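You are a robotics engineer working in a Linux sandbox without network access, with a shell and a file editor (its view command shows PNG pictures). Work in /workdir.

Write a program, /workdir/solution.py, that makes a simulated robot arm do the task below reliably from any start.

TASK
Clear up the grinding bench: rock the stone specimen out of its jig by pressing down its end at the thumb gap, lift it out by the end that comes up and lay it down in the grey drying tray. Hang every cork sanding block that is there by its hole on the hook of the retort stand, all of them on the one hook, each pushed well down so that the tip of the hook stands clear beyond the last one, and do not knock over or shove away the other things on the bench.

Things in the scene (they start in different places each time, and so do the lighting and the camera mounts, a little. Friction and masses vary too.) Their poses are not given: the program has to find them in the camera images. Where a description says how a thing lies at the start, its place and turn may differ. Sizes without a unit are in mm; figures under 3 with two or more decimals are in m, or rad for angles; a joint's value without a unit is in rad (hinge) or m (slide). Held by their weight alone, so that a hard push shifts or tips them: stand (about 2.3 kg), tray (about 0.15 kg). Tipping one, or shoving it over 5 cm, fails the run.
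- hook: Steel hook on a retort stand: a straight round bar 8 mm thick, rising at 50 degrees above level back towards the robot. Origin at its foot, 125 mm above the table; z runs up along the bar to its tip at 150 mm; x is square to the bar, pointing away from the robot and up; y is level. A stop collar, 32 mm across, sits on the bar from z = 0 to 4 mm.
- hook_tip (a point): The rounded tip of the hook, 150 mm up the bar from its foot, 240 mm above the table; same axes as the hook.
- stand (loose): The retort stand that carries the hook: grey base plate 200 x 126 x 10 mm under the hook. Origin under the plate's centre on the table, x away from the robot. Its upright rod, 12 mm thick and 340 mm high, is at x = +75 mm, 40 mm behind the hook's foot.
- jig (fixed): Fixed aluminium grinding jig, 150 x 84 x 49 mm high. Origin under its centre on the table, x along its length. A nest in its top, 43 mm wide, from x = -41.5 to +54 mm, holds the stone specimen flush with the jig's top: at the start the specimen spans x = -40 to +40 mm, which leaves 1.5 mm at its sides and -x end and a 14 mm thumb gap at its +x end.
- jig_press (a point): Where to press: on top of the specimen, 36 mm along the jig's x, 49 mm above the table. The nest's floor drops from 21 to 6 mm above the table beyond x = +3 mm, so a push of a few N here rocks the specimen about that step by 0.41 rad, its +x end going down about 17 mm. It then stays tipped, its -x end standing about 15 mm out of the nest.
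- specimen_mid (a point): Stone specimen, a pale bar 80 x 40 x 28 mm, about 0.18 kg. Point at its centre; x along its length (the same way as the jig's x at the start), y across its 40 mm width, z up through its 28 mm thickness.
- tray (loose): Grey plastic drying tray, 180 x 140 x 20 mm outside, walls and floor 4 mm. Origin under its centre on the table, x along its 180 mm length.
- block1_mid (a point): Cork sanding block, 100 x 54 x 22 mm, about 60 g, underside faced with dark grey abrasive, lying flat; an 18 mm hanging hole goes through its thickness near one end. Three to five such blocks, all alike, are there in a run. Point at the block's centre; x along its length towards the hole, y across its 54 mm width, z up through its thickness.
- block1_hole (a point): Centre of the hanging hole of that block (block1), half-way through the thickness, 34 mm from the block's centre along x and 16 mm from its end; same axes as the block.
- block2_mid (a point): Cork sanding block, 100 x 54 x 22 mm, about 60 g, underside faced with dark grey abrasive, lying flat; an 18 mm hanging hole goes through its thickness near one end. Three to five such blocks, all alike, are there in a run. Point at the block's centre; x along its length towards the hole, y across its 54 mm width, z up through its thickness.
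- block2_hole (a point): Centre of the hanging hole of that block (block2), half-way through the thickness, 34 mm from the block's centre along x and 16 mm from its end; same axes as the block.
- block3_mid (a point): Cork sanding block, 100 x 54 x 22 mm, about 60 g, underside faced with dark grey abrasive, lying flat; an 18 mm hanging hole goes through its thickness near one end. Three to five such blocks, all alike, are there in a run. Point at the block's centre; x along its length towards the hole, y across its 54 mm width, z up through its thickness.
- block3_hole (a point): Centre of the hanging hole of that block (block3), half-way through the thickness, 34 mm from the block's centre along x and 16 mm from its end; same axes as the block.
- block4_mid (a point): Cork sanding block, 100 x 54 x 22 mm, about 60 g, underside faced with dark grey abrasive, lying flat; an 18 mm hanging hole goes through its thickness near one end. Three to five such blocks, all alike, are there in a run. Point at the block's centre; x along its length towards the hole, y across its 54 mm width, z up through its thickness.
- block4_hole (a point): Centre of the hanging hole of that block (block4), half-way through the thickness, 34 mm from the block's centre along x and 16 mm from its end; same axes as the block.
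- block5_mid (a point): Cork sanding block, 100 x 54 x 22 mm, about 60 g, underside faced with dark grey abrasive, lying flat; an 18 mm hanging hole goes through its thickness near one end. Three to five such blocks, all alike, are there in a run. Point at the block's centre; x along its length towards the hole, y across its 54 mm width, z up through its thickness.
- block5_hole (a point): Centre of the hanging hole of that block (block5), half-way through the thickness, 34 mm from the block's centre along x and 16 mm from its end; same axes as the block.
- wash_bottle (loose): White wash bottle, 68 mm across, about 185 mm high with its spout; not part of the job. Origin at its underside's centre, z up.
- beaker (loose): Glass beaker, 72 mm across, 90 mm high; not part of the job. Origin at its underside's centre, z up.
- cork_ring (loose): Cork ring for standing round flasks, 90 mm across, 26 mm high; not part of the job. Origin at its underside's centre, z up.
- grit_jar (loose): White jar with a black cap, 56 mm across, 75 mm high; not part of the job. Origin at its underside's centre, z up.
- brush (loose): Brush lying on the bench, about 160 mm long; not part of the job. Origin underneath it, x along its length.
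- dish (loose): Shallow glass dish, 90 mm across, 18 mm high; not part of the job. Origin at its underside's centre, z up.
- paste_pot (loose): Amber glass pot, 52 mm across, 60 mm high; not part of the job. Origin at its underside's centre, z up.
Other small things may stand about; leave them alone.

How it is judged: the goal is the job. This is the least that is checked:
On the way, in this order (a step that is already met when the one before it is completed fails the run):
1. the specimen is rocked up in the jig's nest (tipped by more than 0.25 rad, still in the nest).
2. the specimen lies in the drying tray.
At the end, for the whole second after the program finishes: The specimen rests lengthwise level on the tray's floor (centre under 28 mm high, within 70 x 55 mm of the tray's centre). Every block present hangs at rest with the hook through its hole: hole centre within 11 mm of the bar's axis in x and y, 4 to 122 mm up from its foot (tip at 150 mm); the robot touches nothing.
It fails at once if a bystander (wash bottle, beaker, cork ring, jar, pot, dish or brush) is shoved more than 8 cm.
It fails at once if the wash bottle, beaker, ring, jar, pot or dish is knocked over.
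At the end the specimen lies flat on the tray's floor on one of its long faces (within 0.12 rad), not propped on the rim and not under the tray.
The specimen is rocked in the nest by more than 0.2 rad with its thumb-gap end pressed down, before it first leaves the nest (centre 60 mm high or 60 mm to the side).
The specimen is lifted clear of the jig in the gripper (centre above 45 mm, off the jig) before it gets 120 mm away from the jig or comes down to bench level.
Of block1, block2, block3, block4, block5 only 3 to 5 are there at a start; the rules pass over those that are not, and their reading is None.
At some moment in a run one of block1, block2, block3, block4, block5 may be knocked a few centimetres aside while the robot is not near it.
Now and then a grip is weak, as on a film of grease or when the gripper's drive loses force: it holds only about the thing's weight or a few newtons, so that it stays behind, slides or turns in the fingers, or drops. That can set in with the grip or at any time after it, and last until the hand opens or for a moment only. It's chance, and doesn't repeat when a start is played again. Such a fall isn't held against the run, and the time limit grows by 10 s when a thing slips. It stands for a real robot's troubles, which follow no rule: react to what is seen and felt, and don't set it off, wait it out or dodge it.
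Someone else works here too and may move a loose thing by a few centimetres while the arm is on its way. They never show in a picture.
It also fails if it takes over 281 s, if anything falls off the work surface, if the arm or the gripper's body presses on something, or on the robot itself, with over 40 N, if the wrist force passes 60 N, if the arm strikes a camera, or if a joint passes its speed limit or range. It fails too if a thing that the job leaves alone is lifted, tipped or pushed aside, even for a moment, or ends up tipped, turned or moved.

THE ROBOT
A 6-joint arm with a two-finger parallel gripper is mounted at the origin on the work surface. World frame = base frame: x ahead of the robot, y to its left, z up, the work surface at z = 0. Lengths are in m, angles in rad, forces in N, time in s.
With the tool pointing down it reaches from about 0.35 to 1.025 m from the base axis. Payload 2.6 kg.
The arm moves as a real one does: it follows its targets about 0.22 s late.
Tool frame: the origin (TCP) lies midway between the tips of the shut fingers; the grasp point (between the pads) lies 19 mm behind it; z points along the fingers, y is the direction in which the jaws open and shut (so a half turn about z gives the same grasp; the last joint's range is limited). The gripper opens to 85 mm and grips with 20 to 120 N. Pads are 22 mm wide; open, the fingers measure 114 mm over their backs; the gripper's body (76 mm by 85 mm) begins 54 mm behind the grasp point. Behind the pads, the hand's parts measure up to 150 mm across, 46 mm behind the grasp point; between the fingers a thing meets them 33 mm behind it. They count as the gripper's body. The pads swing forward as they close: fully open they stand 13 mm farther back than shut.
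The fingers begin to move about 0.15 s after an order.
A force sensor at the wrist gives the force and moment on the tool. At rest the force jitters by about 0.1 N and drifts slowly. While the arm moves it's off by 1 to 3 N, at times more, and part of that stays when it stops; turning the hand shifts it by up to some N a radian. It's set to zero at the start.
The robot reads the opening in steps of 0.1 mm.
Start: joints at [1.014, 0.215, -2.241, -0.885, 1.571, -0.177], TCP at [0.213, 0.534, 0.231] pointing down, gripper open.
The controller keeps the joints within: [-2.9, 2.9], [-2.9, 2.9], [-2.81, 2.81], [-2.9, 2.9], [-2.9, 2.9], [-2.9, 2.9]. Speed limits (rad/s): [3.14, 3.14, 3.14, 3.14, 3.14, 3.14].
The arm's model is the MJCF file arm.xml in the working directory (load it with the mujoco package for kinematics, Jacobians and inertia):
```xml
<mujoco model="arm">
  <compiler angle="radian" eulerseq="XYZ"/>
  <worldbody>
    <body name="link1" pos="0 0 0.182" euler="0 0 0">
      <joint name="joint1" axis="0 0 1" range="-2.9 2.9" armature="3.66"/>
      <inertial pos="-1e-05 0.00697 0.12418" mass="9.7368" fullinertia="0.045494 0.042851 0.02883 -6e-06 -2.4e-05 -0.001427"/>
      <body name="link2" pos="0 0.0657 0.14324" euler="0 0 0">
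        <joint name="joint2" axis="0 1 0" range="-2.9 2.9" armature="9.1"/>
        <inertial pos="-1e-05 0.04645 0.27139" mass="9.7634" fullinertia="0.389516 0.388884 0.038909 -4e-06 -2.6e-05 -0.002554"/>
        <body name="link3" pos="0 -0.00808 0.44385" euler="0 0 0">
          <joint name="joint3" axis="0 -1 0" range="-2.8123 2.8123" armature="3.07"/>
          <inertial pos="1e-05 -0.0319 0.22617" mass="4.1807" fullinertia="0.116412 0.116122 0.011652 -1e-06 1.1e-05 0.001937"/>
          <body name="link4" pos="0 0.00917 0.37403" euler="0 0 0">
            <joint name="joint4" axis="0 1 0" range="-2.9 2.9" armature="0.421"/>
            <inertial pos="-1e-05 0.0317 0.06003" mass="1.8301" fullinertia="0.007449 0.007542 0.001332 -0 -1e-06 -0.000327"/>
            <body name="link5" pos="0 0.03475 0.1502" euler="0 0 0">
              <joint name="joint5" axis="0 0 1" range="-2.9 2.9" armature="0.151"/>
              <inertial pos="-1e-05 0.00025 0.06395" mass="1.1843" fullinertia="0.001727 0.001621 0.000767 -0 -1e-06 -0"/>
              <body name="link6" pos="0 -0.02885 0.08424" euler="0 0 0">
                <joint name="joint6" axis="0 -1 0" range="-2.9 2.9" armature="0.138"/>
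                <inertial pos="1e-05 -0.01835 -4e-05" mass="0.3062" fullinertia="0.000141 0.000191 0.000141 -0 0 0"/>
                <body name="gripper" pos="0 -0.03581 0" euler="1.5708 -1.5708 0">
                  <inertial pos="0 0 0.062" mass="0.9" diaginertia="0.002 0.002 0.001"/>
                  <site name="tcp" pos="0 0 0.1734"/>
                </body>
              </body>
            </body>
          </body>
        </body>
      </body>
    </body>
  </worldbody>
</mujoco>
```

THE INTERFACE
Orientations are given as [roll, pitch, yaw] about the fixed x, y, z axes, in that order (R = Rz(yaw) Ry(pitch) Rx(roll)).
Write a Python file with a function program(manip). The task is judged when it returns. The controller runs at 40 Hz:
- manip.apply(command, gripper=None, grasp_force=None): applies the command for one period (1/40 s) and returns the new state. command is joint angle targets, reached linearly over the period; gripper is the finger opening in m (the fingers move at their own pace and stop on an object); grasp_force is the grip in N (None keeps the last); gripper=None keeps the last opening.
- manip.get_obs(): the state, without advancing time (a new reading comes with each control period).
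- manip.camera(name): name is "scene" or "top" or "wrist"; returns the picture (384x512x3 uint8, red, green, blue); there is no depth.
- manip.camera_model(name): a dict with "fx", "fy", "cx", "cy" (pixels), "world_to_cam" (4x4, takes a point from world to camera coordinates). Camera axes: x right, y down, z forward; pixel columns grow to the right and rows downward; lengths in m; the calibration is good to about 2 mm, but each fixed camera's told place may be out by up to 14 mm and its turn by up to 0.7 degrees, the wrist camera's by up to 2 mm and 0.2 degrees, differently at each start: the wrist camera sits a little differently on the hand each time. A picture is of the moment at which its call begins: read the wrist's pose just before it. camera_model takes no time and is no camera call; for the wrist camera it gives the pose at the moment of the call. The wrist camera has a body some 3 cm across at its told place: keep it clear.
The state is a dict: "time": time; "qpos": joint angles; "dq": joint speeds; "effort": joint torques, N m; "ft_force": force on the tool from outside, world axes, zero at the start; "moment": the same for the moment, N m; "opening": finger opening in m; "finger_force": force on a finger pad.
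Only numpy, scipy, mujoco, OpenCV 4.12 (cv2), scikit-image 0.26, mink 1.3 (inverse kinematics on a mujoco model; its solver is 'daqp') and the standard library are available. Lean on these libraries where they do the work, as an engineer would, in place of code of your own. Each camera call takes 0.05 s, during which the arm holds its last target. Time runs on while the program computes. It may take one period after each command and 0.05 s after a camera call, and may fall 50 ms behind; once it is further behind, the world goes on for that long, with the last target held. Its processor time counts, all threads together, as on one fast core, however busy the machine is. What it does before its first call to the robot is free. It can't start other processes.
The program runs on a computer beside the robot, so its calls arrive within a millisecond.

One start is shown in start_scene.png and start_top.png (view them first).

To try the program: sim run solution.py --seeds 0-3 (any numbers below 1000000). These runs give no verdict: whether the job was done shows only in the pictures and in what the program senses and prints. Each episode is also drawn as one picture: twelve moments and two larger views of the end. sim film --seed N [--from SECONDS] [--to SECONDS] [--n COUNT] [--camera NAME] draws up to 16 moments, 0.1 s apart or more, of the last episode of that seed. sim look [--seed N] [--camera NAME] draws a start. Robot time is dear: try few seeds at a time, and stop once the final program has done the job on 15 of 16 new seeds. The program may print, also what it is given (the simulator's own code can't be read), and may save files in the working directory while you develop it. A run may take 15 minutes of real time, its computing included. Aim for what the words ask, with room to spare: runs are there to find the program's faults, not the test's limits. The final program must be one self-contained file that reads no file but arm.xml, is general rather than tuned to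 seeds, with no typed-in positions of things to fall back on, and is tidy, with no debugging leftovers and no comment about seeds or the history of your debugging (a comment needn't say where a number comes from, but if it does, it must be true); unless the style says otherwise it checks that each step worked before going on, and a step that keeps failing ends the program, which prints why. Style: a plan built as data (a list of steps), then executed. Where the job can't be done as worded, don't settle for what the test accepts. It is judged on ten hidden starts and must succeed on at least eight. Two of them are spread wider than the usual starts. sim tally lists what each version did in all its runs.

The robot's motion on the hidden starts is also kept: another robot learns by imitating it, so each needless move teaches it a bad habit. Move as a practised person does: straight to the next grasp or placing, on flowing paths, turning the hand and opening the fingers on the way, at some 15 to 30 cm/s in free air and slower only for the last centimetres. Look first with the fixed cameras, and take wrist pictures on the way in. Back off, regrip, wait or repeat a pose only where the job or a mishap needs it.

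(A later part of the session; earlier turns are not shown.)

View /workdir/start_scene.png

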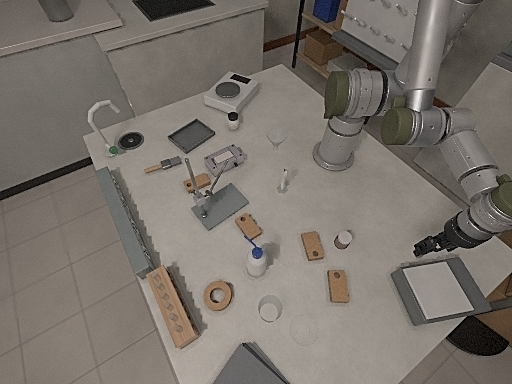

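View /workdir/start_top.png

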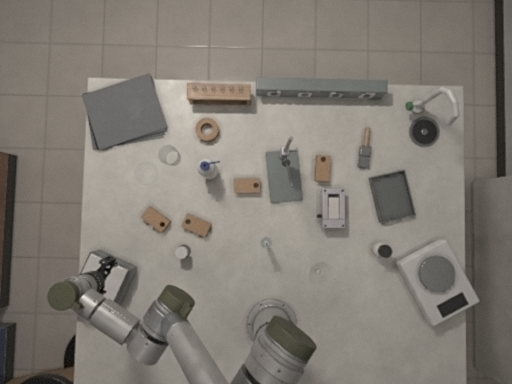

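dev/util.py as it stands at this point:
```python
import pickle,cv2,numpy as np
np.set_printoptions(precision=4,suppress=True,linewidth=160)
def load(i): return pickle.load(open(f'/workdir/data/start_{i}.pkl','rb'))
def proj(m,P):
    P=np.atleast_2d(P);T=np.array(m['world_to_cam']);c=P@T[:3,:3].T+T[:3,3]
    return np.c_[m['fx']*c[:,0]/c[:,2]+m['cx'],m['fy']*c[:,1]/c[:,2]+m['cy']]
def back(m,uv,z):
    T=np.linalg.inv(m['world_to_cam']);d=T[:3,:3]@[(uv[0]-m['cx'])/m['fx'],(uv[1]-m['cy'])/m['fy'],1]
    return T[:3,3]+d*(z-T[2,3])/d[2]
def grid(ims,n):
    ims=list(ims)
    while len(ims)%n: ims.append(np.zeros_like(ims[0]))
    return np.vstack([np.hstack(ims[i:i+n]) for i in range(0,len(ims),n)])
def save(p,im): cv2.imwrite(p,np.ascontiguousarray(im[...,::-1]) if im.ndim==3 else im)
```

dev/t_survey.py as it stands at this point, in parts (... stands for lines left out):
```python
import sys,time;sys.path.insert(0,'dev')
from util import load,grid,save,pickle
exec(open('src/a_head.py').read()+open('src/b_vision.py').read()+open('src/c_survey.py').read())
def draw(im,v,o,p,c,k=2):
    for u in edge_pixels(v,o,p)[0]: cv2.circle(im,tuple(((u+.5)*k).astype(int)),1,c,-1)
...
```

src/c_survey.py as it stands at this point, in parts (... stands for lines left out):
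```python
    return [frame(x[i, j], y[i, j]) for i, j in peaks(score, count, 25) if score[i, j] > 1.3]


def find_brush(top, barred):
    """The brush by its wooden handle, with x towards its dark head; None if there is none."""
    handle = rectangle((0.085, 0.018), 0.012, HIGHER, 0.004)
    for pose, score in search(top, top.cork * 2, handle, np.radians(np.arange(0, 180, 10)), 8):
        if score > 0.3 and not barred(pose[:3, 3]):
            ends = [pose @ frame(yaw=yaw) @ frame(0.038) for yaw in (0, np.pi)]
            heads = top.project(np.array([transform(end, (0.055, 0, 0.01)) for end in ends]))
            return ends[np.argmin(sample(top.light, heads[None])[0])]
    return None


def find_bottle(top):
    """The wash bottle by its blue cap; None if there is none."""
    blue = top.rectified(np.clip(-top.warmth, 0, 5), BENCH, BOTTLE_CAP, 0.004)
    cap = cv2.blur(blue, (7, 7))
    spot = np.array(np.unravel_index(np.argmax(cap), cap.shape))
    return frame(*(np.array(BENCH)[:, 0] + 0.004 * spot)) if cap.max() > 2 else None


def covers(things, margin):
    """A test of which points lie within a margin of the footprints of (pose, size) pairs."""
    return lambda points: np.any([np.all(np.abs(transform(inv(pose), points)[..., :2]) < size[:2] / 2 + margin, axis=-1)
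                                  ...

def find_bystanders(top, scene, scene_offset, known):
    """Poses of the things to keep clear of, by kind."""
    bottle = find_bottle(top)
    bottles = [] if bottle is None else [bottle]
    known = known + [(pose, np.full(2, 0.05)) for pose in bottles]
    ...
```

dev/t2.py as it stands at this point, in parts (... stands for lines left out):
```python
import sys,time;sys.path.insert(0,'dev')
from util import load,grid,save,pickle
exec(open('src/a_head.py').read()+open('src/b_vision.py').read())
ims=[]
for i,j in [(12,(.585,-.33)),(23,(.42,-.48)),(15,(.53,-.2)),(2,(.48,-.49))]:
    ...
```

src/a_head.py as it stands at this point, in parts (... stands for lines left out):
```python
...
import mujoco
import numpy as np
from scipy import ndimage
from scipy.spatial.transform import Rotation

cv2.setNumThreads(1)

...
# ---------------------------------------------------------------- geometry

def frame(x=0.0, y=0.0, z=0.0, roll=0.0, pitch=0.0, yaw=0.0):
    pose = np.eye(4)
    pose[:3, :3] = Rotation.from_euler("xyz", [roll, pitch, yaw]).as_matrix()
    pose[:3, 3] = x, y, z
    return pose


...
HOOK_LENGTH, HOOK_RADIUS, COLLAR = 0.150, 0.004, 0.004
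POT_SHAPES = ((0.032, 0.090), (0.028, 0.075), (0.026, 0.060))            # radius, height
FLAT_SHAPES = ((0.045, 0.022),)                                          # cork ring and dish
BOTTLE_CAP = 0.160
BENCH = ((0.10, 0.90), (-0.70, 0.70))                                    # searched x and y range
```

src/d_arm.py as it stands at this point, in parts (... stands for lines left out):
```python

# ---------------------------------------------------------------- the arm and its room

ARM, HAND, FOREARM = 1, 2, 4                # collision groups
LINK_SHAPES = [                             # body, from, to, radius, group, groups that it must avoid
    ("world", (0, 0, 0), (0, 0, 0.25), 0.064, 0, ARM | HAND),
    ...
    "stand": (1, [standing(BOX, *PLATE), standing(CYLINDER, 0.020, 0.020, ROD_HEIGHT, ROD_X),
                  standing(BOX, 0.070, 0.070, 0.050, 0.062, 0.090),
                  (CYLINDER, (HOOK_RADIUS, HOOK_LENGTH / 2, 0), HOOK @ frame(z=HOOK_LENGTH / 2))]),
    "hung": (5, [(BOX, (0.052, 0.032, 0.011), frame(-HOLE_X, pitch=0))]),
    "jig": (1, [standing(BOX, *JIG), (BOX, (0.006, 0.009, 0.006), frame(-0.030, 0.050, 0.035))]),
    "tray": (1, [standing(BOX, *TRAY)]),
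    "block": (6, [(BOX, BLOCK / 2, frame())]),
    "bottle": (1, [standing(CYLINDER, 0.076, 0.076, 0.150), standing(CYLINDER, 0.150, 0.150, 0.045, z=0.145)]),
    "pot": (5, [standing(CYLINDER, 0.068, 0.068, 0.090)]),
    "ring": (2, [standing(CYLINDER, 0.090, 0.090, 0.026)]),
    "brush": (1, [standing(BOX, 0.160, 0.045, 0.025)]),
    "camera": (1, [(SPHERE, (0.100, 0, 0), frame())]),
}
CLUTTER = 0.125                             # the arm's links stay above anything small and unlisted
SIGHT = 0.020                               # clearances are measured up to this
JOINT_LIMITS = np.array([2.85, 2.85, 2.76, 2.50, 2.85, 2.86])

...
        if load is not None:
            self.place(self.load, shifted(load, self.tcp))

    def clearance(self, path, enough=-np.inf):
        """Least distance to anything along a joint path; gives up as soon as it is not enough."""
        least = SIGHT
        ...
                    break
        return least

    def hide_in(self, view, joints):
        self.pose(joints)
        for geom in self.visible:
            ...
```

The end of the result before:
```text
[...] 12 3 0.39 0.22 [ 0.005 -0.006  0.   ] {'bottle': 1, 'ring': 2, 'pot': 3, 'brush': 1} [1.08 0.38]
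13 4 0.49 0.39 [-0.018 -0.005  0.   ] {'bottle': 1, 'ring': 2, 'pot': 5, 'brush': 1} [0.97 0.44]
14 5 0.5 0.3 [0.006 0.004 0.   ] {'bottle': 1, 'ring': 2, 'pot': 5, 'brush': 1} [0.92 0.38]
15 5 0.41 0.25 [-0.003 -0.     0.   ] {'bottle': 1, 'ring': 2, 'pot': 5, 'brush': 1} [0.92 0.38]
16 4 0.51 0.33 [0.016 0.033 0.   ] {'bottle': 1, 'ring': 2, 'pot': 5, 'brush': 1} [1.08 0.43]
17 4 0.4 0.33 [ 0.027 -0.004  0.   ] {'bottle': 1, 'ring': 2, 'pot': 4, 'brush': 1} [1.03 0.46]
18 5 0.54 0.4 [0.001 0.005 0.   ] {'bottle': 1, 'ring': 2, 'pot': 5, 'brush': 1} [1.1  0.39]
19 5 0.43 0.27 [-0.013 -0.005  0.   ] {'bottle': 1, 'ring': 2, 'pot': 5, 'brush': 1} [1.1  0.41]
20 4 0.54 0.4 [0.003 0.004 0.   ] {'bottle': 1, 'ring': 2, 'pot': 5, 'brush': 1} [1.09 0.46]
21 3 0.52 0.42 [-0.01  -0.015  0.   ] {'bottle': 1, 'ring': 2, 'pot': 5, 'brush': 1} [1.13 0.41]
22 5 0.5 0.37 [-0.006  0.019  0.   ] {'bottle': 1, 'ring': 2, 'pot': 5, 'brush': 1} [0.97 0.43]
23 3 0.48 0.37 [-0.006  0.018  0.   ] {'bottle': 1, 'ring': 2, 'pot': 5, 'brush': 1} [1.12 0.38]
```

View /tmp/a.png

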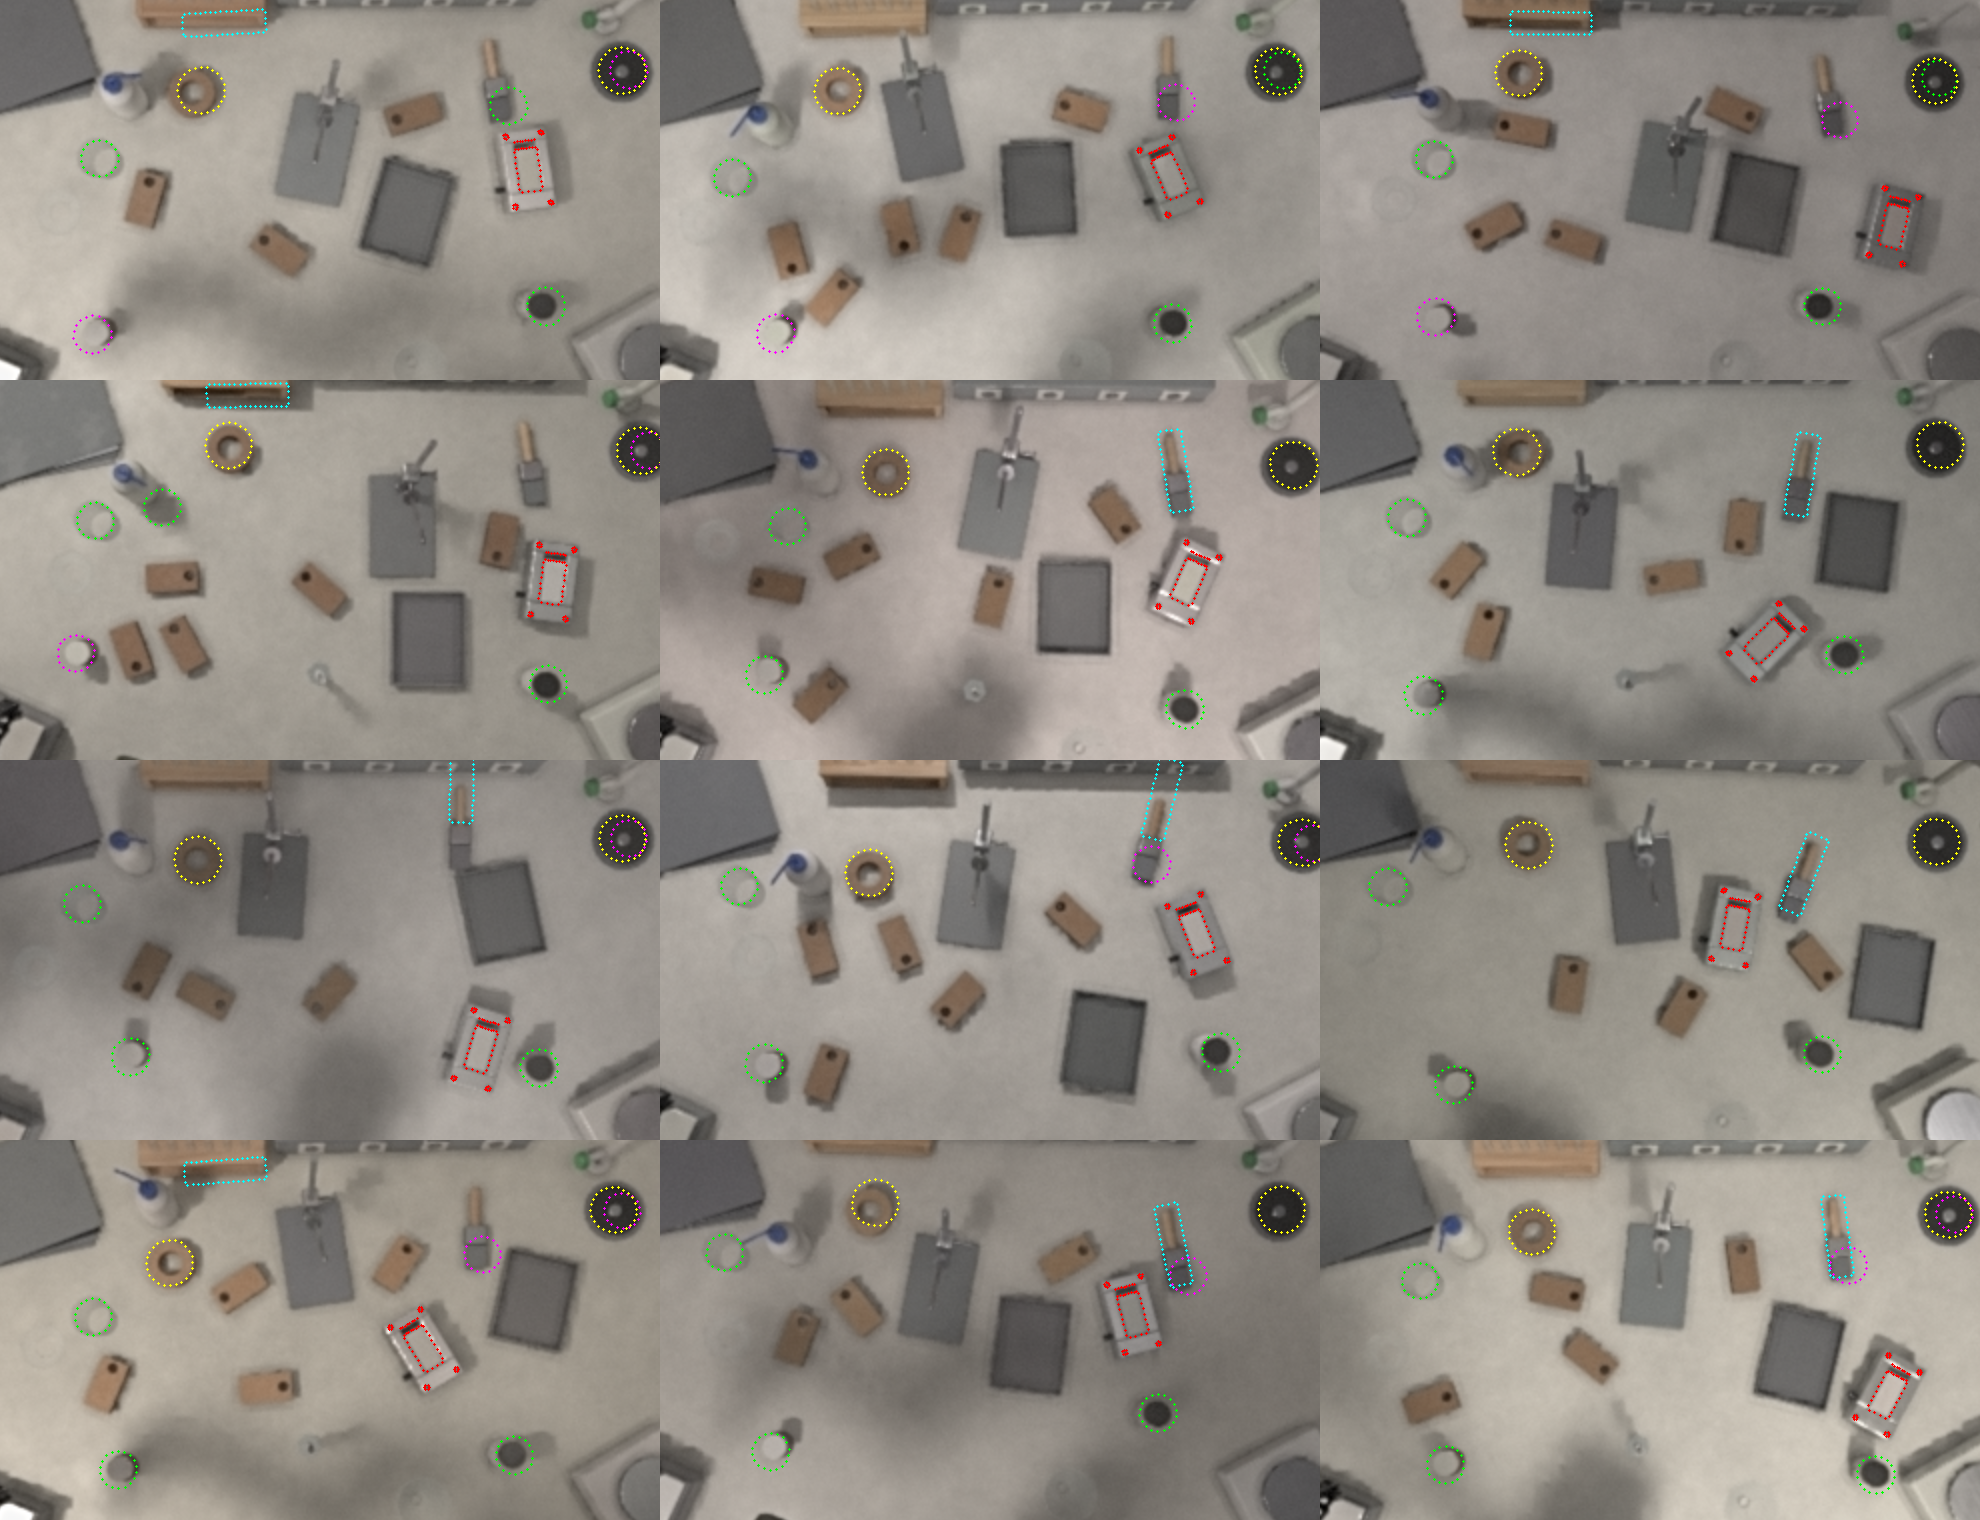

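```bash
cd /workdir; python - <<'E'
s=open('src/c_survey.py').read()
a=s.index('def find_brush');b=s.index('def find_bottle')
s=s[:a]+'''def find_brush(top, barred):
    """The brush, as a dark head with a wooden handle at one end; a list of at most one pose."""
    head = rectangle((0.078, 0.040), 0.012, LOWER, 0.005)
    handle = np.outer(np.linspace(0.06, 0.10, 5), (1, 0, 0))
    for pose, score in search(top, top.light, head, np.radians(np.arange(0, 180, 10)), 8):
        for end in (pose, pose @ frame(yaw=np.pi)):
            wood = sample(top.warmth, top.project(transform(end, handle))[None])
            if score > 0.3 and wood.min() > 0.5 and not barred(end[:3, 3]):
                return [end @ frame(0.041)]
    return []


'''+s[b:]
a=s.index('def find_bottle');b=s.index('def covers')
s=s[:a]+'''def find_bottle(top):
    """The wash bottle, by its blue cap; a list of at most one pose."""
    cap = cv2.blur(top.rectified(np.clip(-top.warmth, 0, 5), BENCH, BOTTLE_CAP, 0.004), (7, 7))
    return [frame(*(np.array(BENCH)[:, 0] + 0.004 * spot)) for spot in peaks(cap, 1, 9) if cap.max() > 2]


'''+s[b:]
a=s.index('    bottle = find_bottle(top)')
s=s[:a]+'''    bottle, brush = find_bottle(top), find_brush(top, covers(known, 0.015))
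    known = known + [(pose, np.full(2, 0.05)) for pose in bottle] + [(pose, BRUSH) for pose in brush]
    rings = find_round_things(top, scene, scene_offset, FLAT_SHAPES, 3, covers(known, 0.04))
    corky = [(pose, np.full(2, 0.04)) for pose in rings
             if top.rectified(top.cork, around(pose, 0.04), BLOCK[2], 0.004).mean() > 0.25]
    pots = find_round_things(top, scene, scene_offset, POT_SHAPES, 5, covers(known + corky, 0.025))
    return {"bottle": bottle, "brush": brush, "ring": rings, "pot": pots}

'''
open('src/c_survey.py','w').write(s)
s=open('src/a_head.py').read()
s=s.replace("BOTTLE_CAP = 0.160","BOTTLE_CAP, BRUSH = 0.160, np.array([0.160, 0.045, 0.025])")
s=s.replace('''    pose = np.eye(4)
    pose[:3, :3] = Rotation.from_euler("xyz", [roll, pitch, yaw]).as_matrix()
    pose[:3, 3] = x, y, z
''','''    pose, quat, matrix = np.eye(4), np.zeros(4), np.zeros(9)
    mujoco.mju_euler2Quat(quat, [roll, pitch, yaw], "XYZ")
    mujoco.mju_quat2Mat(matrix, quat)
    pose[:3, :3], pose[:3, 3] = matrix.reshape(3, 3), (x, y, z)
''').replace("from scipy.spatial.transform import Rotation\n","")
open('src/a_head.py','w').write(s)
s=open('src/d_arm.py').read()
s=s.replace('"ring": (2','"ring": (3').replace("standing(BOX, 0.160, 0.045, 0.025)","standing(BOX, *BRUSH)").replace("SIGHT = 0.020 ","SIGHT = 0.040 ").replace("frame(-HOLE_X, pitch=0)","frame()").replace("ARM, HAND, FOREARM = 1, 2, 4  ","ARM, HAND = 1, 2              ")
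a=s.index('    def clearance');b=s.index('    def hide_in')
s=s[:a]+'''    def gap(self, joints):
        """Least distance from the robot and its load to anything."""
        self.data.qpos[:] = joints
        mujoco.mj_kinematics(self.model, self.data)
        mujoco.mj_collision(self.model, self.data)
        return min(self.data.contact.dist.min(), SIGHT) if self.data.ncon else SIGHT

'''+s[b:]
open('src/d_arm.py','w').write(s)
E
cat > src/e_motion.py <<'E'

# ---------------------------------------------------------------- motion

PERIOD = 0.025
SPEED, JOINT_SPEED, ACCELERATION = 0.30, 2.0, 0.7
HOVER = 0.135                               # the TCP crosses the bench no lower than this
ROOM = 0.030                                # clearance kept in free air
SHAPES = sorted(itertools.product((0.10, 0.04), (0, 0.04, 0.08, 0.13, 0.20), (0, -0.06, 0.06, -0.12, -0.18),
                                  ((0.0, 0.8), (0.0, 0.55), (0.3, 0.95))),
                key=lambda shape: np.hypot(shape[1], shape[2]))   # handle, rise, swing out, span of the turn


@dataclass
class Track:
    """Tool poses to pass through, with the speed at which to reach each."""
    poses: np.ndarray
    speeds: np.ndarray

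    @classmethod
    def at(cls, pose, speed=SPEED):
        return cls(pose[None], np.array([speed]))

    def then(self, offset, speed):
        """The track carried on in a straight line."""
        count = int(np.ceil(np.linalg.norm(offset) / 0.012))
        more = [shifted(self.poses[-1], np.multiply(offset, (k + 1) / count)) for k in range(count)]
        return Track(np.array([*self.poses, *more]), np.r_[self.speeds, [speed] * count])


def descent(goal, slow, creep=0.012):
    """Straight down from hovering height to a pose, slowly over the last bit."""
    drop = max(HOVER - goal[2, 3], 0.04)
    return Track.at(shifted(goal, UP * drop)).then(-UP * (drop - creep), 0.18).then(-UP * creep, slow)


@dataclass
class Goal:
    """The last stretch of a move, and the wrist's branch on it."""
    track: Track
    wrist: int
    postures: np.ndarray
    joints: np.ndarray


def goals_for(arm, track, wrists=(1, -1)):
    """Every way in which the arm can follow a track."""
    for wrist in wrists:
        postures = arm.postures(track.poses, wrist)
        for wrap in (0, -np.sign(postures[0, 5]) * 2 * np.pi):
            wrapped = postures + [0, 0, 0, 0, 0, wrap]
            joints = arm.joints(wrapped) if np.abs(wrapped[:, 5]).max() < np.pi else None
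            if joints is not None:
                yield Goal(track, wrist, wrapped, joints)


def effort(start, end):
    """Rough time from one posture to another."""
    return np.linalg.norm(end[:3] - start[:3]) / SPEED + np.linalg.norm(end[3:] - start[3:]) / JOINT_SPEED


def bridge(way_out, way_in, shape, count=40):
    """A curve of postures that leaves along one stretch and arrives along another."""
    handle, rise, swing, (first, last) = shape
    start, end = way_out[-1], way_in[0]
    span = np.linalg.norm(end[:3] - start[:3])

    def lead(tip, behind):
        return (tip - behind)[:3] * min(handle, 0.35 * span) / max(np.linalg.norm((tip - behind)[:3]), 1e-9)

    s = np.linspace(0, 1, count + 2)[1:-1, None]
    controls = [start[:3], start[:3] + lead(start, way_out[-2:][0]), end[:3] + lead(end, way_in[:2][-1]), end[:3]]
    curve = sum(c * (1 - s) ** (3 - k) * s ** k * p for k, (c, p) in enumerate(zip((1, 3, 3, 1), controls)))
    outward = (start + end)[:2] / np.linalg.norm((start + end)[:2])
    curve += np.sin(np.pi * s) ** 2 * np.r_[swing * outward, rise]
    return np.hstack([curve, start[3:] + smoothstep((s - first) / (last - first)) * (end - start)[3:]])


def choose_shape(arm, way_out, way_in):
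    """The most direct bridge that keeps its distance from everything, or None."""
    ends = np.array([way_out[-1], way_in[0]])
    end_gaps = np.array([arm.gap(joints) for joints in arm.joints(ends)])
    for room in (ROOM, ROOM / 3):
        for shape in SHAPES:
            curve = bridge(way_out, way_in, shape)
            joints = arm.joints(curve)
            away = np.linalg.norm(curve[:, None, :3] - ends[:, :3], axis=2)
            if joints is None or np.any(curve[away.min(axis=1) > 0.06, 2] < HOVER):
                continue
            needed = np.minimum(room, (end_gaps - 0.004 + 3 * room * np.maximum(away - 0.03, 0)).min(axis=1))
            if all(arm.gap(joints[k]) >= needed[k] for phase in (2, 0, 1, 3) for k in range(phase, len(curve), 4)):
                return shape
    return None


class Move:
    """A timed path: a way out, a bridge and a goal. The goal can be corrected while it runs."""

    def __init__(self, arm, way_out, out_speeds, goal=None, shape=None):
        self.arm, self.way_out, self.goal, self.shape = arm, way_out, goal, shape
        postures = self.postures(goal)
        tail = goal.track.speeds if goal else []
        speeds = np.r_[out_speeds, [SPEED] * (len(postures) - len(out_speeds) - len(tail)), tail]
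        self.progress = self.timed(postures, speeds)
        self.targets = self.sampled(postures)
        along = np.r_[0, np.cumsum(np.linalg.norm(np.diff(postures[:, :3], axis=0), axis=1))]
        self.left = along[-1] - np.interp(self.progress, np.arange(len(along)), along)
        self.tick = 0

    def postures(self, goal):
        if goal is None:
            return self.way_out
        return np.vstack([self.way_out, bridge(self.way_out, goal.postures, self.shape), goal.postures])

    def timed(self, postures, speeds):
        """The fractional path index at each control period, within the speed and acceleration limits."""
        index = np.arange(0, len(postures) - 1 + 1e-6, 1 / 8)
        points, joints = [resample(path, index) for path in (postures[:, :3], self.arm.joints(postures))]
        travel = np.linalg.norm(np.diff(points, axis=0), axis=1)
        swing = np.abs(np.diff(joints, axis=0)).max(axis=1)
        length = np.maximum(travel, swing * SPEED / JOINT_SPEED) + 1e-9
        limit = length / (np.maximum(travel / np.repeat(speeds[1:], 8), swing / JOINT_SPEED) + 1e-9)
        speed = np.r_[0, np.minimum(limit[:-1], limit[1:]), 0]
        for k in range(len(length)):
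            speed[k + 1] = min(speed[k + 1], np.sqrt(speed[k] ** 2 + 2 * ACCELERATION * length[k]))
        for k in reversed(range(len(length))):
            speed[k] = min(speed[k], np.sqrt(speed[k + 1] ** 2 + 2 * ACCELERATION * length[k]))
        times = np.r_[0, np.cumsum(2 * length / (speed[:-1] + speed[1:]))]
        return np.interp(np.arange(-PERIOD, times[-1] + 3 * PERIOD, PERIOD), times, index)

    def sampled(self, postures):
        joints = self.arm.joints(postures)
        if joints is None:
            raise Failed("the corrected move is out of reach")
        return ndimage.uniform_filter1d(resample(joints, self.progress), 5, axis=0, mode="nearest")

    def correct(self, poses):
        """Blend over to the same move ending in corrected poses."""
        postures = self.arm.postures(poses, self.goal.wrist, self.goal.postures[0, 5])
        goal = Goal(Track(poses, self.goal.track.speeds), self.goal.wrist, postures, None)
        change = self.sampled(self.postures(goal)) - self.targets
        size = max(np.linalg.norm(postures[-1, :3] - self.goal.postures[-1, :3]) / 0.08, np.abs(change).max() / 0.8)
        ticks = min((0.25 + size) / PERIOD, max(len(change) - self.tick - 1, 1))
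        self.targets += change * smoothstep((np.arange(len(change)) - self.tick) / ticks)[:, None]
        self.goal = goal

    def brake(self):
        """Cut the move short with a smooth stop."""
        self.targets = resample(self.targets, self.tick - 1 + np.cumsum(np.linspace(1, 0, 12)))
        self.left, self.tick = np.zeros(len(self.targets)), 0


def resample(path, index):
    return np.column_stack([np.interp(index, np.arange(len(path)), column) for column in path.T])


class Robot:
    """The arm as it is commanded: moves, fingers, cameras and the sense of touch."""

    def __init__(self, manip, arm):
        self.manip, self.arm = manip, arm
        self.state = manip.get_obs()
        self.target = np.array(self.state["qpos"])
        self.resting_force = np.array(self.state["ft_force"])
        self.held_width = None
        self.way_out = []                   # (offset, speed) stretches that lead clear of where the hand is
        camera = inv(self.pose) @ inv(manip.camera_model("wrist")["world_to_cam"])
        arm.place(arm.camera, shifted(camera, arm.tcp))

    @property
    def pose(self):
        return self.arm.pose(self.state["qpos"])

    @property
    def wrist(self):
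        return 1 if self.target[4] > 0 else -1

    @property
    def posture(self):
        return self.arm.posture(self.target)

    def step(self, **fingers):
        self.state = self.manip.apply(self.target, **fingers)
        self.resting_force += 0.03 * (self.state["ft_force"] - self.resting_force)

    def wait(self, done, timeout):
        end = self.state["time"] + timeout
        while not done() and self.state["time"] < end:
            self.step()

    def settle(self, tolerance=0.0015):
        self.wait(lambda: distance(self.pose, self.arm.pose(self.target)) < tolerance
                  or np.abs(self.state["dq"]).max() < 0.003, 0.6)

    def halt(self):
        self.target = np.array(self.state["qpos"])
        self.step()

    def look(self, name):
        self.state = self.manip.get_obs()
        view = View(self.manip.camera_model(name), self.manip.camera(name))
        if name == "wrist":
            for half, centre in finger_boxes(self.state["opening"]):
                view.hide(transform(self.pose, box_corners(half, centre)), 2)
        else:
            self.arm.hide_in(view, self.state["qpos"])
        return view

    def leaving(self):
        """Postures and speeds along the way out."""
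        track = Track.at(self.arm.pose(self.target))
        for offset, speed in self.way_out:
            track = track.then(offset, speed)
        rest = self.posture
        postures = np.vstack([rest, self.arm.postures(track.poses, self.wrist, rest[5])[1:]])
        if len(postures) > 1 and abs(np.sin(rest[4])) < 0.5:
            postures[:, 3:] = rest[3:]
        postures[:, 5] = np.clip(postures[:, 5], -JOINT_LIMITS[5], JOINT_LIMITS[5])
        while len(postures) > 1 and self.arm.joints(postures) is None:
            postures = postures[:-1]
        return postures, track.speeds[:len(postures)]

    def plan(self, goals):
        """A move to the first of the goals to which there is a clear route."""
        way_out, speeds = self.leaving()
        for goal in goals:
            shape = choose_shape(self.arm, way_out, goal.postures)
            if shape:
                return Move(self.arm, way_out, speeds, goal, shape)
        raise Failed("there is no clear route")

    def local(self, *stretches):
        """A move of straight stretches from where the hand is."""
        self.way_out = stretches
        move = Move(self.arm, *self.leaving())
        self.way_out = []
        return move

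    def follow(self, move, until=0.0, touch=None):
        """Run a move until so much of its length is left.

        touch is (direction, force): the hand halts, and True is returned, if it is pushed so hard that way.
        """
        self.way_out = []
        before = self.resting_force.copy()
        while move.tick < len(move.targets) and (until == 0 or move.left[move.tick] > until):
            self.target = move.targets[move.tick]
            move.tick += 1
            self.step()
            force = self.state["ft_force"]
            if touch and (force - before) @ touch[0] > touch[1]:
                self.halt()
                return True
            if np.linalg.norm(force - self.resting_force) > 22:
                self.halt()
                raise Failed("the hand met something")
            if self.held_width and self.state["opening"] < self.held_width - 0.008:
                self.held_width = None
                self.stop(move)
                raise Failed("it slipped out of the fingers")
        return False

    def stop(self, move):
        move.brake()
        self.follow(move)

    def grip(self, width, force):
        """Wait for the closing fingers to stop, and check that they hold a thing of this width."""
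        self.wait(lambda: self.state["finger_force"] > 0.5 * force or self.state["opening"] < width - 0.010, 0.8)
        self.step()
        if abs(self.state["opening"] - width) > 0.005:
            raise Failed(f"the fingers closed to {1000 * self.state['opening']:.0f} mm, not {1000 * width:.0f} mm")
        self.held_width = self.state["opening"]

    def release(self, opening):
        self.held_width = None
        self.step(gripper=opening)

    def await_opening(self, opening):
        self.wait(lambda: self.state["opening"] > opening - 0.003, 1.0)

E
cat > src/f_job.py <<'E'

# ---------------------------------------------------------------- what is known about the bench

class Bench:
    """Poses of everything on the bench, kept up to date from the cameras."""

    def __init__(self, robot):
        top, scene = robot.look("top"), robot.look("scene")
        self.blocks = find_blocks(top)
        self.tray = find_tray(top)
        self.stand, self.scene_offset = find_stand(top, scene, [self.tray])
        self.jig = find_jig(top, [self.tray, self.stand])
        known = [(self.tray, TRAY), (self.stand, PLATE), (self.jig, JIG)] + [(b, BLOCK) for b in self.blocks]
        self.bystanders = find_bystanders(top, scene, self.scene_offset, known)
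        self.camera = frame(*scene.eye)
        self.top_offset = np.zeros(3)
        self.block_count = len(self.blocks)
        self.hung = []                      # height on the hook of each block there
        self.in_hand = None                 # pose in the tool frame of what is carried
        self.specimen = None

    def on_hook(self, height, twist=0.0):
        """Pose of a block with its hole so far up the hook, turned about it."""
        return self.stand @ HOOK @ frame(z=height, yaw=twist) @ frame(-HOLE_X)

    def things(self, without=()):
        things = {"stand": [self.stand], "jig": [self.jig], "tray": [self.tray], "camera": [self.camera],
                  "block": self.blocks, "hung": [self.on_hook(h) for h in self.hung], **self.bystanders}
        return {name: poses for name, poses in things.items() if name not in without}

    def shift_all(self, offset):
        """Correct the top camera's error, as found by a close look at one thing."""
        self.top_offset += offset
        self.scene_offset -= offset
        self.stand, self.tray, self.jig = [shifted(pose, offset) for pose in (self.stand, self.tray, self.jig)]
        self.blocks = [shifted(pose, offset) for pose in self.blocks]
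        self.bystanders = {name: [shifted(pose, offset) for pose in poses] for name, poses in self.bystanders.items()}


def ranked(robot, options):
    """Goals in order of cost, from (extra cost, goal) pairs; a narrow clearance counts against a goal."""
    start, costs = robot.posture, []
    for extra, goal in options:
        gap = min(robot.arm.gap(joints) for joints in goal.joints[::-3])
        if gap > 0:
            costs.append((extra + effort(start, goal.postures[0]) + 400 * max(0.012 - gap, 0), goal))
    return [goal for _, goal in sorted(costs, key=lambda item: item[0])]


# ---------------------------------------------------------------- the specimen

PRESS = frame(0.035, 0, JIG[2] - 0.009)
PRESS_SLIDE = 0.005                         # the pressed spot swings this far towards the thumb gap
PINCH = frame(-0.018, 0, JIG[2] + 0.0015 - setback(SPECIMEN[1]))
TIPPED = NEST_STEP @ frame(pitch=ROCK_ANGLE) @ inv(NEST_STEP) @ frame(z=JIG[2] - SPECIMEN[2] / 2)
SPECIMEN_OPENING, SPECIMEN_FORCE = 0.056, 90


def sight_jig(view, guess):
    yaws = np.arctan2(guess[1, 0], guess[0, 0]) + np.radians([-6, -3, 0, 3, 6])
    jig, score = search(view, view.light, JIG_NEAR, yaws, 2, around(guess, 0.12), 0.002)[0]
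    ends = [jig, jig @ frame(yaw=np.pi)]
    return ends[np.argmax([fit(view, view.light, JIG_FAR, end, {"x": 0.001})[1] for end in ends])], score


def rock_specimen(robot, bench):
    """Press the specimen's end at the thumb gap with the shut fingertips."""
    robot.step(gripper=0.0, grasp_force=SPECIMEN_FORCE)
    robot.arm.arrange(bench.things(without=["jig"]), SPECIMEN_OPENING)
    slide = PRESS_SLIDE * bench.jig[:3, 0]
    tracks = [descent(shifted(bench.jig @ PRESS @ frame(yaw=yaw) @ POINT_DOWN, 0.012 * UP - slide), 0.06)
              .then(slide - 0.012 * UP, 0.035) for yaw in (0, np.pi)]
    move = robot.plan(ranked(robot, [(0, goal) for track in tracks for goal in goals_for(robot.arm, track, [1])]))

    robot.follow(move, until=0.19)
    jig, score = sight_jig(robot.look("wrist"), bench.jig)
    if score > 0.3 and distance(jig, bench.jig) < 0.045:
        aim = bench.jig
        bench.shift_all(jig[:3, 3] - aim[:3, 3])
        bench.jig = jig
        if turn(jig, aim) > 0.3:
            robot.stop(move)
            raise Failed("the jig's thumb gap is at its other end")
        move.correct(jig @ inv(aim) @ move.goal.track.poses)
    robot.follow(move, until=0.075)
    view = robot.look("wrist")
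    jig, score = fit(view, view.light, JIG_NEAR, bench.jig, {"x": 0.005, "y": 0.005, "yaw": 0.04})
    if score < 0.3:
        robot.stop(move)
        raise Failed("the jig is not under the hand")
    move.correct(jig @ inv(bench.jig) @ move.goal.track.poses)
    bench.jig = jig
    blocked = robot.follow(move, touch=(UP, 15))
    robot.settle(0.002)
    if blocked and robot.pose[2, 3] > JIG[2] - 0.005:
        raise Failed("the specimen did not give way")


def pinch_raised_end(robot, bench):
    """Step over to the end that came up and grip it."""
    here = robot.arm.pose(robot.target)
    clear = JIG[2] + 0.006 - here[2, 3]
    across = (bench.jig @ PINCH)[:3, 3] - here[:3, 3] - clear * UP
    back = across * [1, 1, 0]
    move = robot.local((clear * UP, 0.15), (0.3 * back + 0.012 * UP, 0.15), (0.7 * back, 0.15),
                       ((across[2] - 0.012) * UP, 0.06))
    robot.follow(move, until=move.left[0] - clear + 0.003)
    robot.step(gripper=SPECIMEN_OPENING)
    robot.follow(move, until=0.7 * np.linalg.norm(back) + 0.024)
    robot.await_opening(0.040)
    if robot.follow(move, touch=(UP, 8)):
        raise Failed("the fingers landed on the specimen")
    robot.settle()
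    robot.step(gripper=0.0, grasp_force=SPECIMEN_FORCE)
    robot.grip(SPECIMEN[1], SPECIMEN_FORCE)
    bench.in_hand = inv(robot.pose) @ bench.jig @ TIPPED
    robot.way_out = [(0.035 * UP, 0.10), (0.045 * UP, 0.2)]


def lay_in_tray(robot, bench):
    """Carry the specimen to the tray, levelling it on the way, and set it down."""
    robot.arm.arrange(bench.things(without=["tray"]), SPECIMEN_OPENING)
    rest = TRAY_FLOOR + SPECIMEN[2] / 2
    options = []
    for yaw in np.radians(np.arange(0, 360, 30)):
        track = descent(bench.tray @ frame(z=rest + 0.002, yaw=yaw) @ inv(bench.in_hand), 0.05).then(-0.006 * UP, 0.02)
        options += [(abs(np.sin(yaw)), goal) for goal in goals_for(robot.arm, track, [1])]
    move = robot.plan(ranked(robot, options))

    for until in (0.17, 0.09):
        robot.follow(move, until=until)
        view = robot.look("wrist")
        view.hide(transform(robot.pose @ bench.in_hand, box_corners(SPECIMEN / 2)), 4)
        tray, score = fit(view, view.light, TRAY_RIM, bench.tray, {"x": 0.05, "y": 0.05, "yaw": 0.2})
        if score > 0.3:
            move.correct(frame(*(tray - bench.tray)[:3, 3]) @ move.goal.track.poses)
            bench.tray = tray
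    robot.follow(move, touch=(UP, 4.5))
    robot.settle()
    robot.release(SPECIMEN_OPENING)
    robot.await_opening(0.05)
    bench.in_hand = None
    robot.way_out = [(0.07 * UP, 0.25)]


# ---------------------------------------------------------------- the blocks

BLOCK_OPENING, BLOCK_FORCE = 0.065, 80
ENTRY = HOOK_LENGTH + BLOCK[2] / 2 + 0.016
GRIPS = [                                   # distance from the hole, lean away from it, cost
    (0.068, -0.17, 0.0), (0.064, -0.10, 0.0), (0.055, 0.0, 0.1), (0.052, 0.26, 0.0), (0.070, 0.0, 0.3), (0.038, 0.44, 0.6)]


def grip_pose(back, lean, depth=0.0035):
    """The tool's pose on a block, camera towards the hole, fingertips so far short of the underside."""
    z = depth - BLOCK[2] / 2 + 0.011 * abs(np.sin(lean)) - setback(BLOCK[1])
    return frame(HOLE_X - back, 0, z, pitch=-lean) @ POINT_DOWN


def seat(bench):
    """Height on the hook of the next block when the stack is pressed together."""
    return COLLAR + BLOCK[2] * (len(bench.hung) + 0.5)


def hook_goals(robot, bench, grip):
    """(cost, goal) pairs for threading a block held in a grip, each going as deep as the hand has room to."""
    arm = robot.arm
    arm.arrange(bench.things(without=["hung"]), BLOCK_OPENING)
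    stack = seat(bench)
    heights = np.linspace(ENTRY, stack - 0.006, int((ENTRY - stack) / 0.006))
    speeds = np.select([heights > HOOK_LENGTH - 0.004, heights < stack + 0.008,
                        heights < max(bench.hung, default=0) + 0.035], [0.06, 0.025, 0.08], 0.14)
    deep_enough = np.searchsorted(-heights, -max(stack - 0.005, 0.068)) + 1
    for wrist, twists in ((1, (0, -25, 25, -50, 50)), (-1, (0, -12, 12, -24, 24, -36, 36))):
        for twist in np.radians(twists):
            unwind = 1 - 0.65 * smoothstep((0.135 - heights) / 0.05) if wrist == 1 else np.ones_like(heights)
            poses = np.array([bench.on_hook(h, twist * u) @ grip for h, u in zip(heights, unwind)])
            for goal in goals_for(arm, Track(poses, speeds), [wrist]):
                if all(arm.gap(goal.joints[k]) > 0.008 for k in (deep_enough - 1, 0, 4, 8)):
                    count = deep_enough + sum(1 for _ in itertools.takewhile(
                        lambda joints: arm.gap(joints) > 0.012, goal.joints[deep_enough:]))
                    short = heights[count - 1] - heights[-1]
                    yield 1.5 * abs(twist) + 8 * short, Goal(
                        Track(poses[:count], speeds[:count]), wrist, goal.postures[:count], goal.joints[:count])


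def pick_options(robot, bench):
    """(cost, block, opening, goal) for each way to pick a block such that it can then be hung."""
    arm, start = robot.arm, robot.posture
    grips = [(back, lean, cost, list(hook_goals(robot, bench, grip_pose(back, lean)))) for back, lean, cost in GRIPS]
    for block in bench.blocks:
        things = {**bench.things(), "block": [other for other in bench.blocks if other is not block]}
        for back, lean, cost, hangs in grips:
            for depth, skew in itertools.product((0.0035, 0.009), (0, -0.15, 0.15, -0.3, 0.3)) if hangs else ():
                pose = block @ grip_pose(back, lean, depth)
                pose[:3, :3] = frame(yaw=skew)[:3, :3] @ pose[:3, :3]
                if skew and abs(arm.postures([pose], 1)[0, 5] - skew) < 2.7:
                    continue
                opening = BLOCK_OPENING + 0.03 * abs(skew)
                for goal in goals_for(arm, descent(pose, 0.08)):
                    arm.arrange(things, opening)
                    gap = min(arm.gap(joints) for joints in goal.joints[::-3])
                    onward = min(extra + effort(goal.postures[0], hang.postures[0]) for extra, hang in hangs)
                    travel = np.linalg.norm(goal.postures[0, :3] - hangs[0][1].postures[0, :3]) / SPEED
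                    yield (cost + 100 * depth + 5 * abs(skew) + 400 * max(0.014 - gap, 0) + 100 * (gap < 0)
                           + effort(start, goal.postures[0]) + onward - 1.5 * travel), block, opening, goal


def pick_block(robot, bench):
    """Grip the handiest block by its sides."""
    options = sorted(pick_options(robot, bench), key=lambda option: option[0])
    robot.arm.arrange(bench.things(), BLOCK_OPENING)
    move = robot.plan([goal for *_, goal in options[:6]])
    cost, block, opening, _ = next(option for option in options if option[3] is move.goal)
    robot.await_opening(min(opening, SPECIMEN_OPENING))
    robot.follow(move, until=move.left[0] - 0.04)
    robot.step(gripper=opening)
    bench.blocks = [other for other in bench.blocks if other is not block]

    for until in (0.19, 0.085):
        robot.follow(move, until=until)
        seen = find_blocks(robot.look("wrist"), around(block, 0.13))
        near = [pose for pose in seen if distance(pose, block) < 0.06]
        if near:
            move.correct(near[0] @ inv(block) @ move.goal.track.poses)
            block = near[0]
    if robot.follow(move, touch=(UP, 8)):
        raise Failed("the fingers landed on something")
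    robot.settle(0.003)
    robot.step(gripper=0.0, grasp_force=BLOCK_FORCE)
    robot.grip(BLOCK[1], BLOCK_FORCE)
    held = inv(robot.pose) @ block
    bench.in_hand = frame(held[0, 3], 0, held[2, 3], pitch=np.arctan2(-held[2, 0], held[0, 0])) @ POINT_DOWN
    robot.way_out = [(0.085 * UP, 0.25)]


def sight_held(robot, view, guess):
    pose = robot.pose @ guess
    pose, score = fit(view, view.warmth, silhouette(BLOCK, pose, view), pose,
                      {"x": 0.004, "y": 0.004, "z": 0.004, "pitch": 0.06})
    return inv(robot.pose) @ pose, score


def hang_block(robot, bench):
    """Thread the block onto the hook and push it down."""
    options = list(hook_goals(robot, bench, inv(bench.in_hand)))
    robot.arm.arrange(bench.things(), BLOCK[1], bench.in_hand)
    start = robot.posture
    move = robot.plan([goal for _, goal in sorted(options, key=lambda o: o[0] + effort(start, o[1].postures[0]))])
    slide = distance(move.goal.track.poses[0], move.goal.track.poses[-1])

    for until in (0.16, 0.10, 0.05, 0.0):
        robot.follow(move, until=slide + until)
        view = robot.look("wrist")
        held, score = sight_held(robot, view, bench.in_hand)
        view.hide(transform(robot.pose @ held, box_corners(BLOCK / 2)), 3)
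        for height in bench.hung:
            view.hide(transform(bench.on_hook(height), box_corners(BLOCK / 2)), 12)
        stand, seen = fit(view, view.light, STAND, bench.stand, {"x": 0.02, "y": 0.02, "yaw": 0.05})
        print("   ", until, (held - bench.in_hand)[:3, 3].round(4), round(turn(held, bench.in_hand), 3), round(score, 2),
              ((stand - bench.stand) @ HOOK @ frame(z=.15))[:3, 3].round(4), round(seen, 2))
        if until > 0.07:
            move.correct(stand @ inv(bench.stand) @ move.goal.track.poses @ bench.in_hand @ inv(held))
            bench.stand, bench.in_hand = stand, held
    axis = (bench.stand @ HOOK)[:3, 2]
    touched = robot.follow(move, touch=(axis, 8))
    robot.settle()
    height = (inv(bench.stand @ HOOK) @ robot.pose @ bench.in_hand @ frame(HOLE_X))[2, 3]
    print("    hung", touched, round(height, 4), seat(bench), robot.wrist, robot.target.round(2))
    if height > 0.14:
        raise Failed("the hook missed the hole")
    bench.hung = [min(h, height - BLOCK[2] * (len(bench.hung) - k)) for k, h in enumerate(bench.hung)] + [height]
    robot.release(BLOCK_OPENING)
    bench.in_hand = None
    robot.way_out = [(0.045 * axis, 0.2)]


def withdraw(robot, bench):
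    robot.await_opening(BLOCK_OPENING)
    robot.follow(robot.local(*robot.way_out, (0.08 * UP, 0.2)))
    robot.settle()
    robot.look("wrist"), robot.look("top"), robot.look("scene")


def program(manip):
    robot = Robot(manip, Arm())
    bench = Bench(robot)
    for step in [rock_specimen, pinch_raised_end, lay_in_tray] + [pick_block, hang_block] * bench.block_count + [withdraw]:
        print(round(robot.state["time"], 2), step.__name__)
        step(robot, bench)
E
sed -i 's/    robot = Robot(manip, Arm())/    arm = Arm()\n    robot = Robot(manip, arm)/' src/f_job.py
cat > dev/build.sh <<'E'
cat src/a_head.py src/b_vision.py src/c_survey.py src/d_arm.py src/e_motion.py src/f_job.py > solution.py
cat solution.py dev/harness.py > dev/run.py
E
cat > dev/harness.py <<'E'


# ---- development harness
import pickle, time, traceback, os
_program = program
class Rec:
    def __init__(s, m): s.m=m; s.log=[]; s.pics=[]
    def apply(s, q, **k):
        o=s.m.apply(q, **k); s.log.append((np.array(q),k,o)); return o
    def get_obs(s): return s.m.get_obs()
    def camera_model(s,n): s.cm=s.m.camera_model(n); s.o=s.m.get_obs(); return s.cm
    def camera(s,n):
        im=s.m.camera(n); s.pics.append(dict(name=n,model=s.cm,im=im,obs=s.o,fits=[])); return im
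_fit=fit
def fit(view,image,outline,pose,reach):
    r=_fit(view,image,outline,pose,reach)
    for p in REC.pics[-3:]:
        if p['im'] is view.picture: p['fits'].append((outline,pose,r[0],r[1],reach)); p['hidden']=view.hidden
    return r
def program(manip):
    global REC
    REC=Rec(manip); np.set_printoptions(suppress=True)
    try: _program(REC)
    except Exception: traceback.print_exc(limit=-3,file=__import__('sys').stdout)
    pickle.dump((REC.log,REC.pics),open(f'data/run_{time.time_ns()}.pkl','wb'))
E
cat > dev/go.sh <<'E'
# usage: go.sh seed...
sh dev/build.sh
for s in "$@"; do sim run dev/run.py --seeds $s; for f in data/run_1?????????*.pkl; do [ -f $f ] && mv $f data/run_$s.pkl; done; done
E
sh dev/build.sh
cat > dev/dry.py <<'E'
import sys,time;sys.path.insert(0,'dev');sys.path.insert(0,'.')
from util import load
from solution import *
np.set_printoptions(precision=3,suppress=True,linewidth=170)
class Fake:
    def __init__(s,d): s.d=d
    def get_obs(s): return s.d['obs']
    def camera_model(s,n): return s.d[n][0]
    def camera(s,n): return s.d[n][1]
arm=Arm()
q=np.array([.3,.2,-1.5,.4,-.9,1.2]);print(arm.joints(arm.postures([arm.pose(q)],-1)))
for i in range(int(sys.argv[1]),int(sys.argv[2])):
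    r=Robot(Fake(load(i)),arm);b=Bench(r);print('seed',i,b.stand[:2,3],{k:len(v) for k,v in b.bystanders.items()})
    while b.blocks:
        t=time.process_time();o=sorted(pick_options(r,b),key=lambda o:o[0]);t1=time.process_time()
        arm.arrange(b.things(),.065);m=r.plan([x[3] for x in o[:6]]);t2=time.process_time()
        c,blk,op,g=next(x for x in o if x[3] is m.goal);b.blocks=[x for x in b.blocks if x is not blk]
        arm.arrange(b.things(),op);gap=min(arm.gap(j) for j in g.joints)
        r.target=m.targets[-1];r.way_out=[(.085*UP,.25)];held=inv(arm.pose(r.target))@blk
        held=frame(held[0, 3], 0, held[2, 3], pitch=np.arctan2(-held[2, 0], held[0, 0])) @ POINT_DOWN
        op2=list(hook_goals(r,b,inv(held)));arm.arrange(b.things(),.054,held);st=r.posture
        m2=r.plan([g for _,g in sorted(op2,key=lambda o:o[0]+effort(st,o[1].postures[0]))]);t3=time.process_time()
        r.target=m2.targets[-1];P=inv(b.stand@HOOK)@arm.pose(r.target)@held@frame(HOLE_X);h=max(P[2,3],seat(b))
        P0=inv(b.stand@HOOK)@m2.goal.track.poses[0]@held
        print(f'  cost {c:.1f} gap {gap*1e3:.0f} lean {np.arctan2(held[2,0],held[0,0]):.2f} w {g.wrist},{m2.goal.wrist} h {P[2,3]:.3f} tw {np.arctan2(P0[1,0],P0[0,0]):.2f} T {len(m.targets)/40:.1f} {len(m2.targets)/40:.1f} cpu {t1-t:.2f} {t2-t1:.2f} {t3-t2:.2f}',m.shape,m2.shape)
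        b.hung=[min(x, h - BLOCK[2] * (len(b.hung) - k)) for k, x in enumerate(b.hung)] + [h];r.way_out=[(.045*(b.stand@HOOK)[:3,2],.2)]
E
export OMP_NUM_THREADS=1 OPENBLAS_NUM_THREADS=1; python dev/dry.py 0 8
```

```text
[[ 0.3  0.2 -1.5  0.4 -0.9  1.2]]
seed 0 [0.618 0.002] {'bottle': 1, 'brush': 0, 'ring': 3, 'pot': 5}
  cost 2.9 gap 18 lean -0.17 w 1,1 h 0.063 tw -0.44 T 2.5 3.2 cpu 0.25 0.01 0.04 (0.1, 0, 0, (0.0, 0.8)) (0.04, 0.04, 0, (0.0, 0.8))
  cost 4.2 gap 40 lean 0.26 w 1,-1 h 0.031 tw -0.21 T 3.4 5.6 cpu 0.21 0.01 0.05 (0.1, 0, 0, (0.0, 0.55)) (0.1, 0.08, -0.06, (0.3, 0.95))
  cost 4.4 gap 40 lean -0.17 w 1,1 h 0.067 tw -0.44 T 3.1 3.5 cpu 0.15 0.02 0.04 (0.1, 0.04, 0, (0.0, 0.8)) (0.1, 0, 0.06, (0.3, 0.95))
seed 1 [0.653 0.13 ] {'bottle': 1, 'brush': 1, 'ring': 3, 'pot': 4}
  cost 2.5 gap 16 lean -0.17 w 1,1 h 0.063 tw 0.00 T 2.2 3.6 cpu 0.37 0.01 0.05 (0.1, 0, 0, (0.0, 0.8)) (0.1, 0.04, 0, (0.3, 0.95))
  cost 1.8 gap 22 lean -0.10 w 1,1 h 0.064 tw 0.00 T 2.3 3.2 cpu 0.24 0.01 0.04 (0.1, 0, 0, (0.0, 0.8)) (0.1, 0, 0, (0.3, 0.95))
  cost 3.7 gap 24 lean -0.17 w 1,1 h 0.067 tw 0.00 T 3.1 4.0 cpu 0.20 0.01 0.03 (0.1, 0, 0, (0.0, 0.8)) (0.1, 0, 0, (0.0, 0.8))
  cost 4.5 gap 15 lean 0.26 w 1,-1 h 0.075 tw -0.42 T 2.8 4.8 cpu 0.13 0.01 0.03 (0.1, 0, 0, (0.0, 0.8)) (0.1, 0, 0, (0.3, 0.95))
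Traceback (most recent call last):
  File "/workdir/dev/dry.py", line 16, in <module>
    arm.arrange(b.things(),.065);m=r.plan([x[3] for x in o[:6]]);t2=time.process_time()
                                   ~~~~~~^^^^^^^^^^^^^^^^^^^^^^^
  File "/workdir/solution.py", line 809, in plan
    raise Failed("there is no clear route")
solution.Failed: there is no clear route
```

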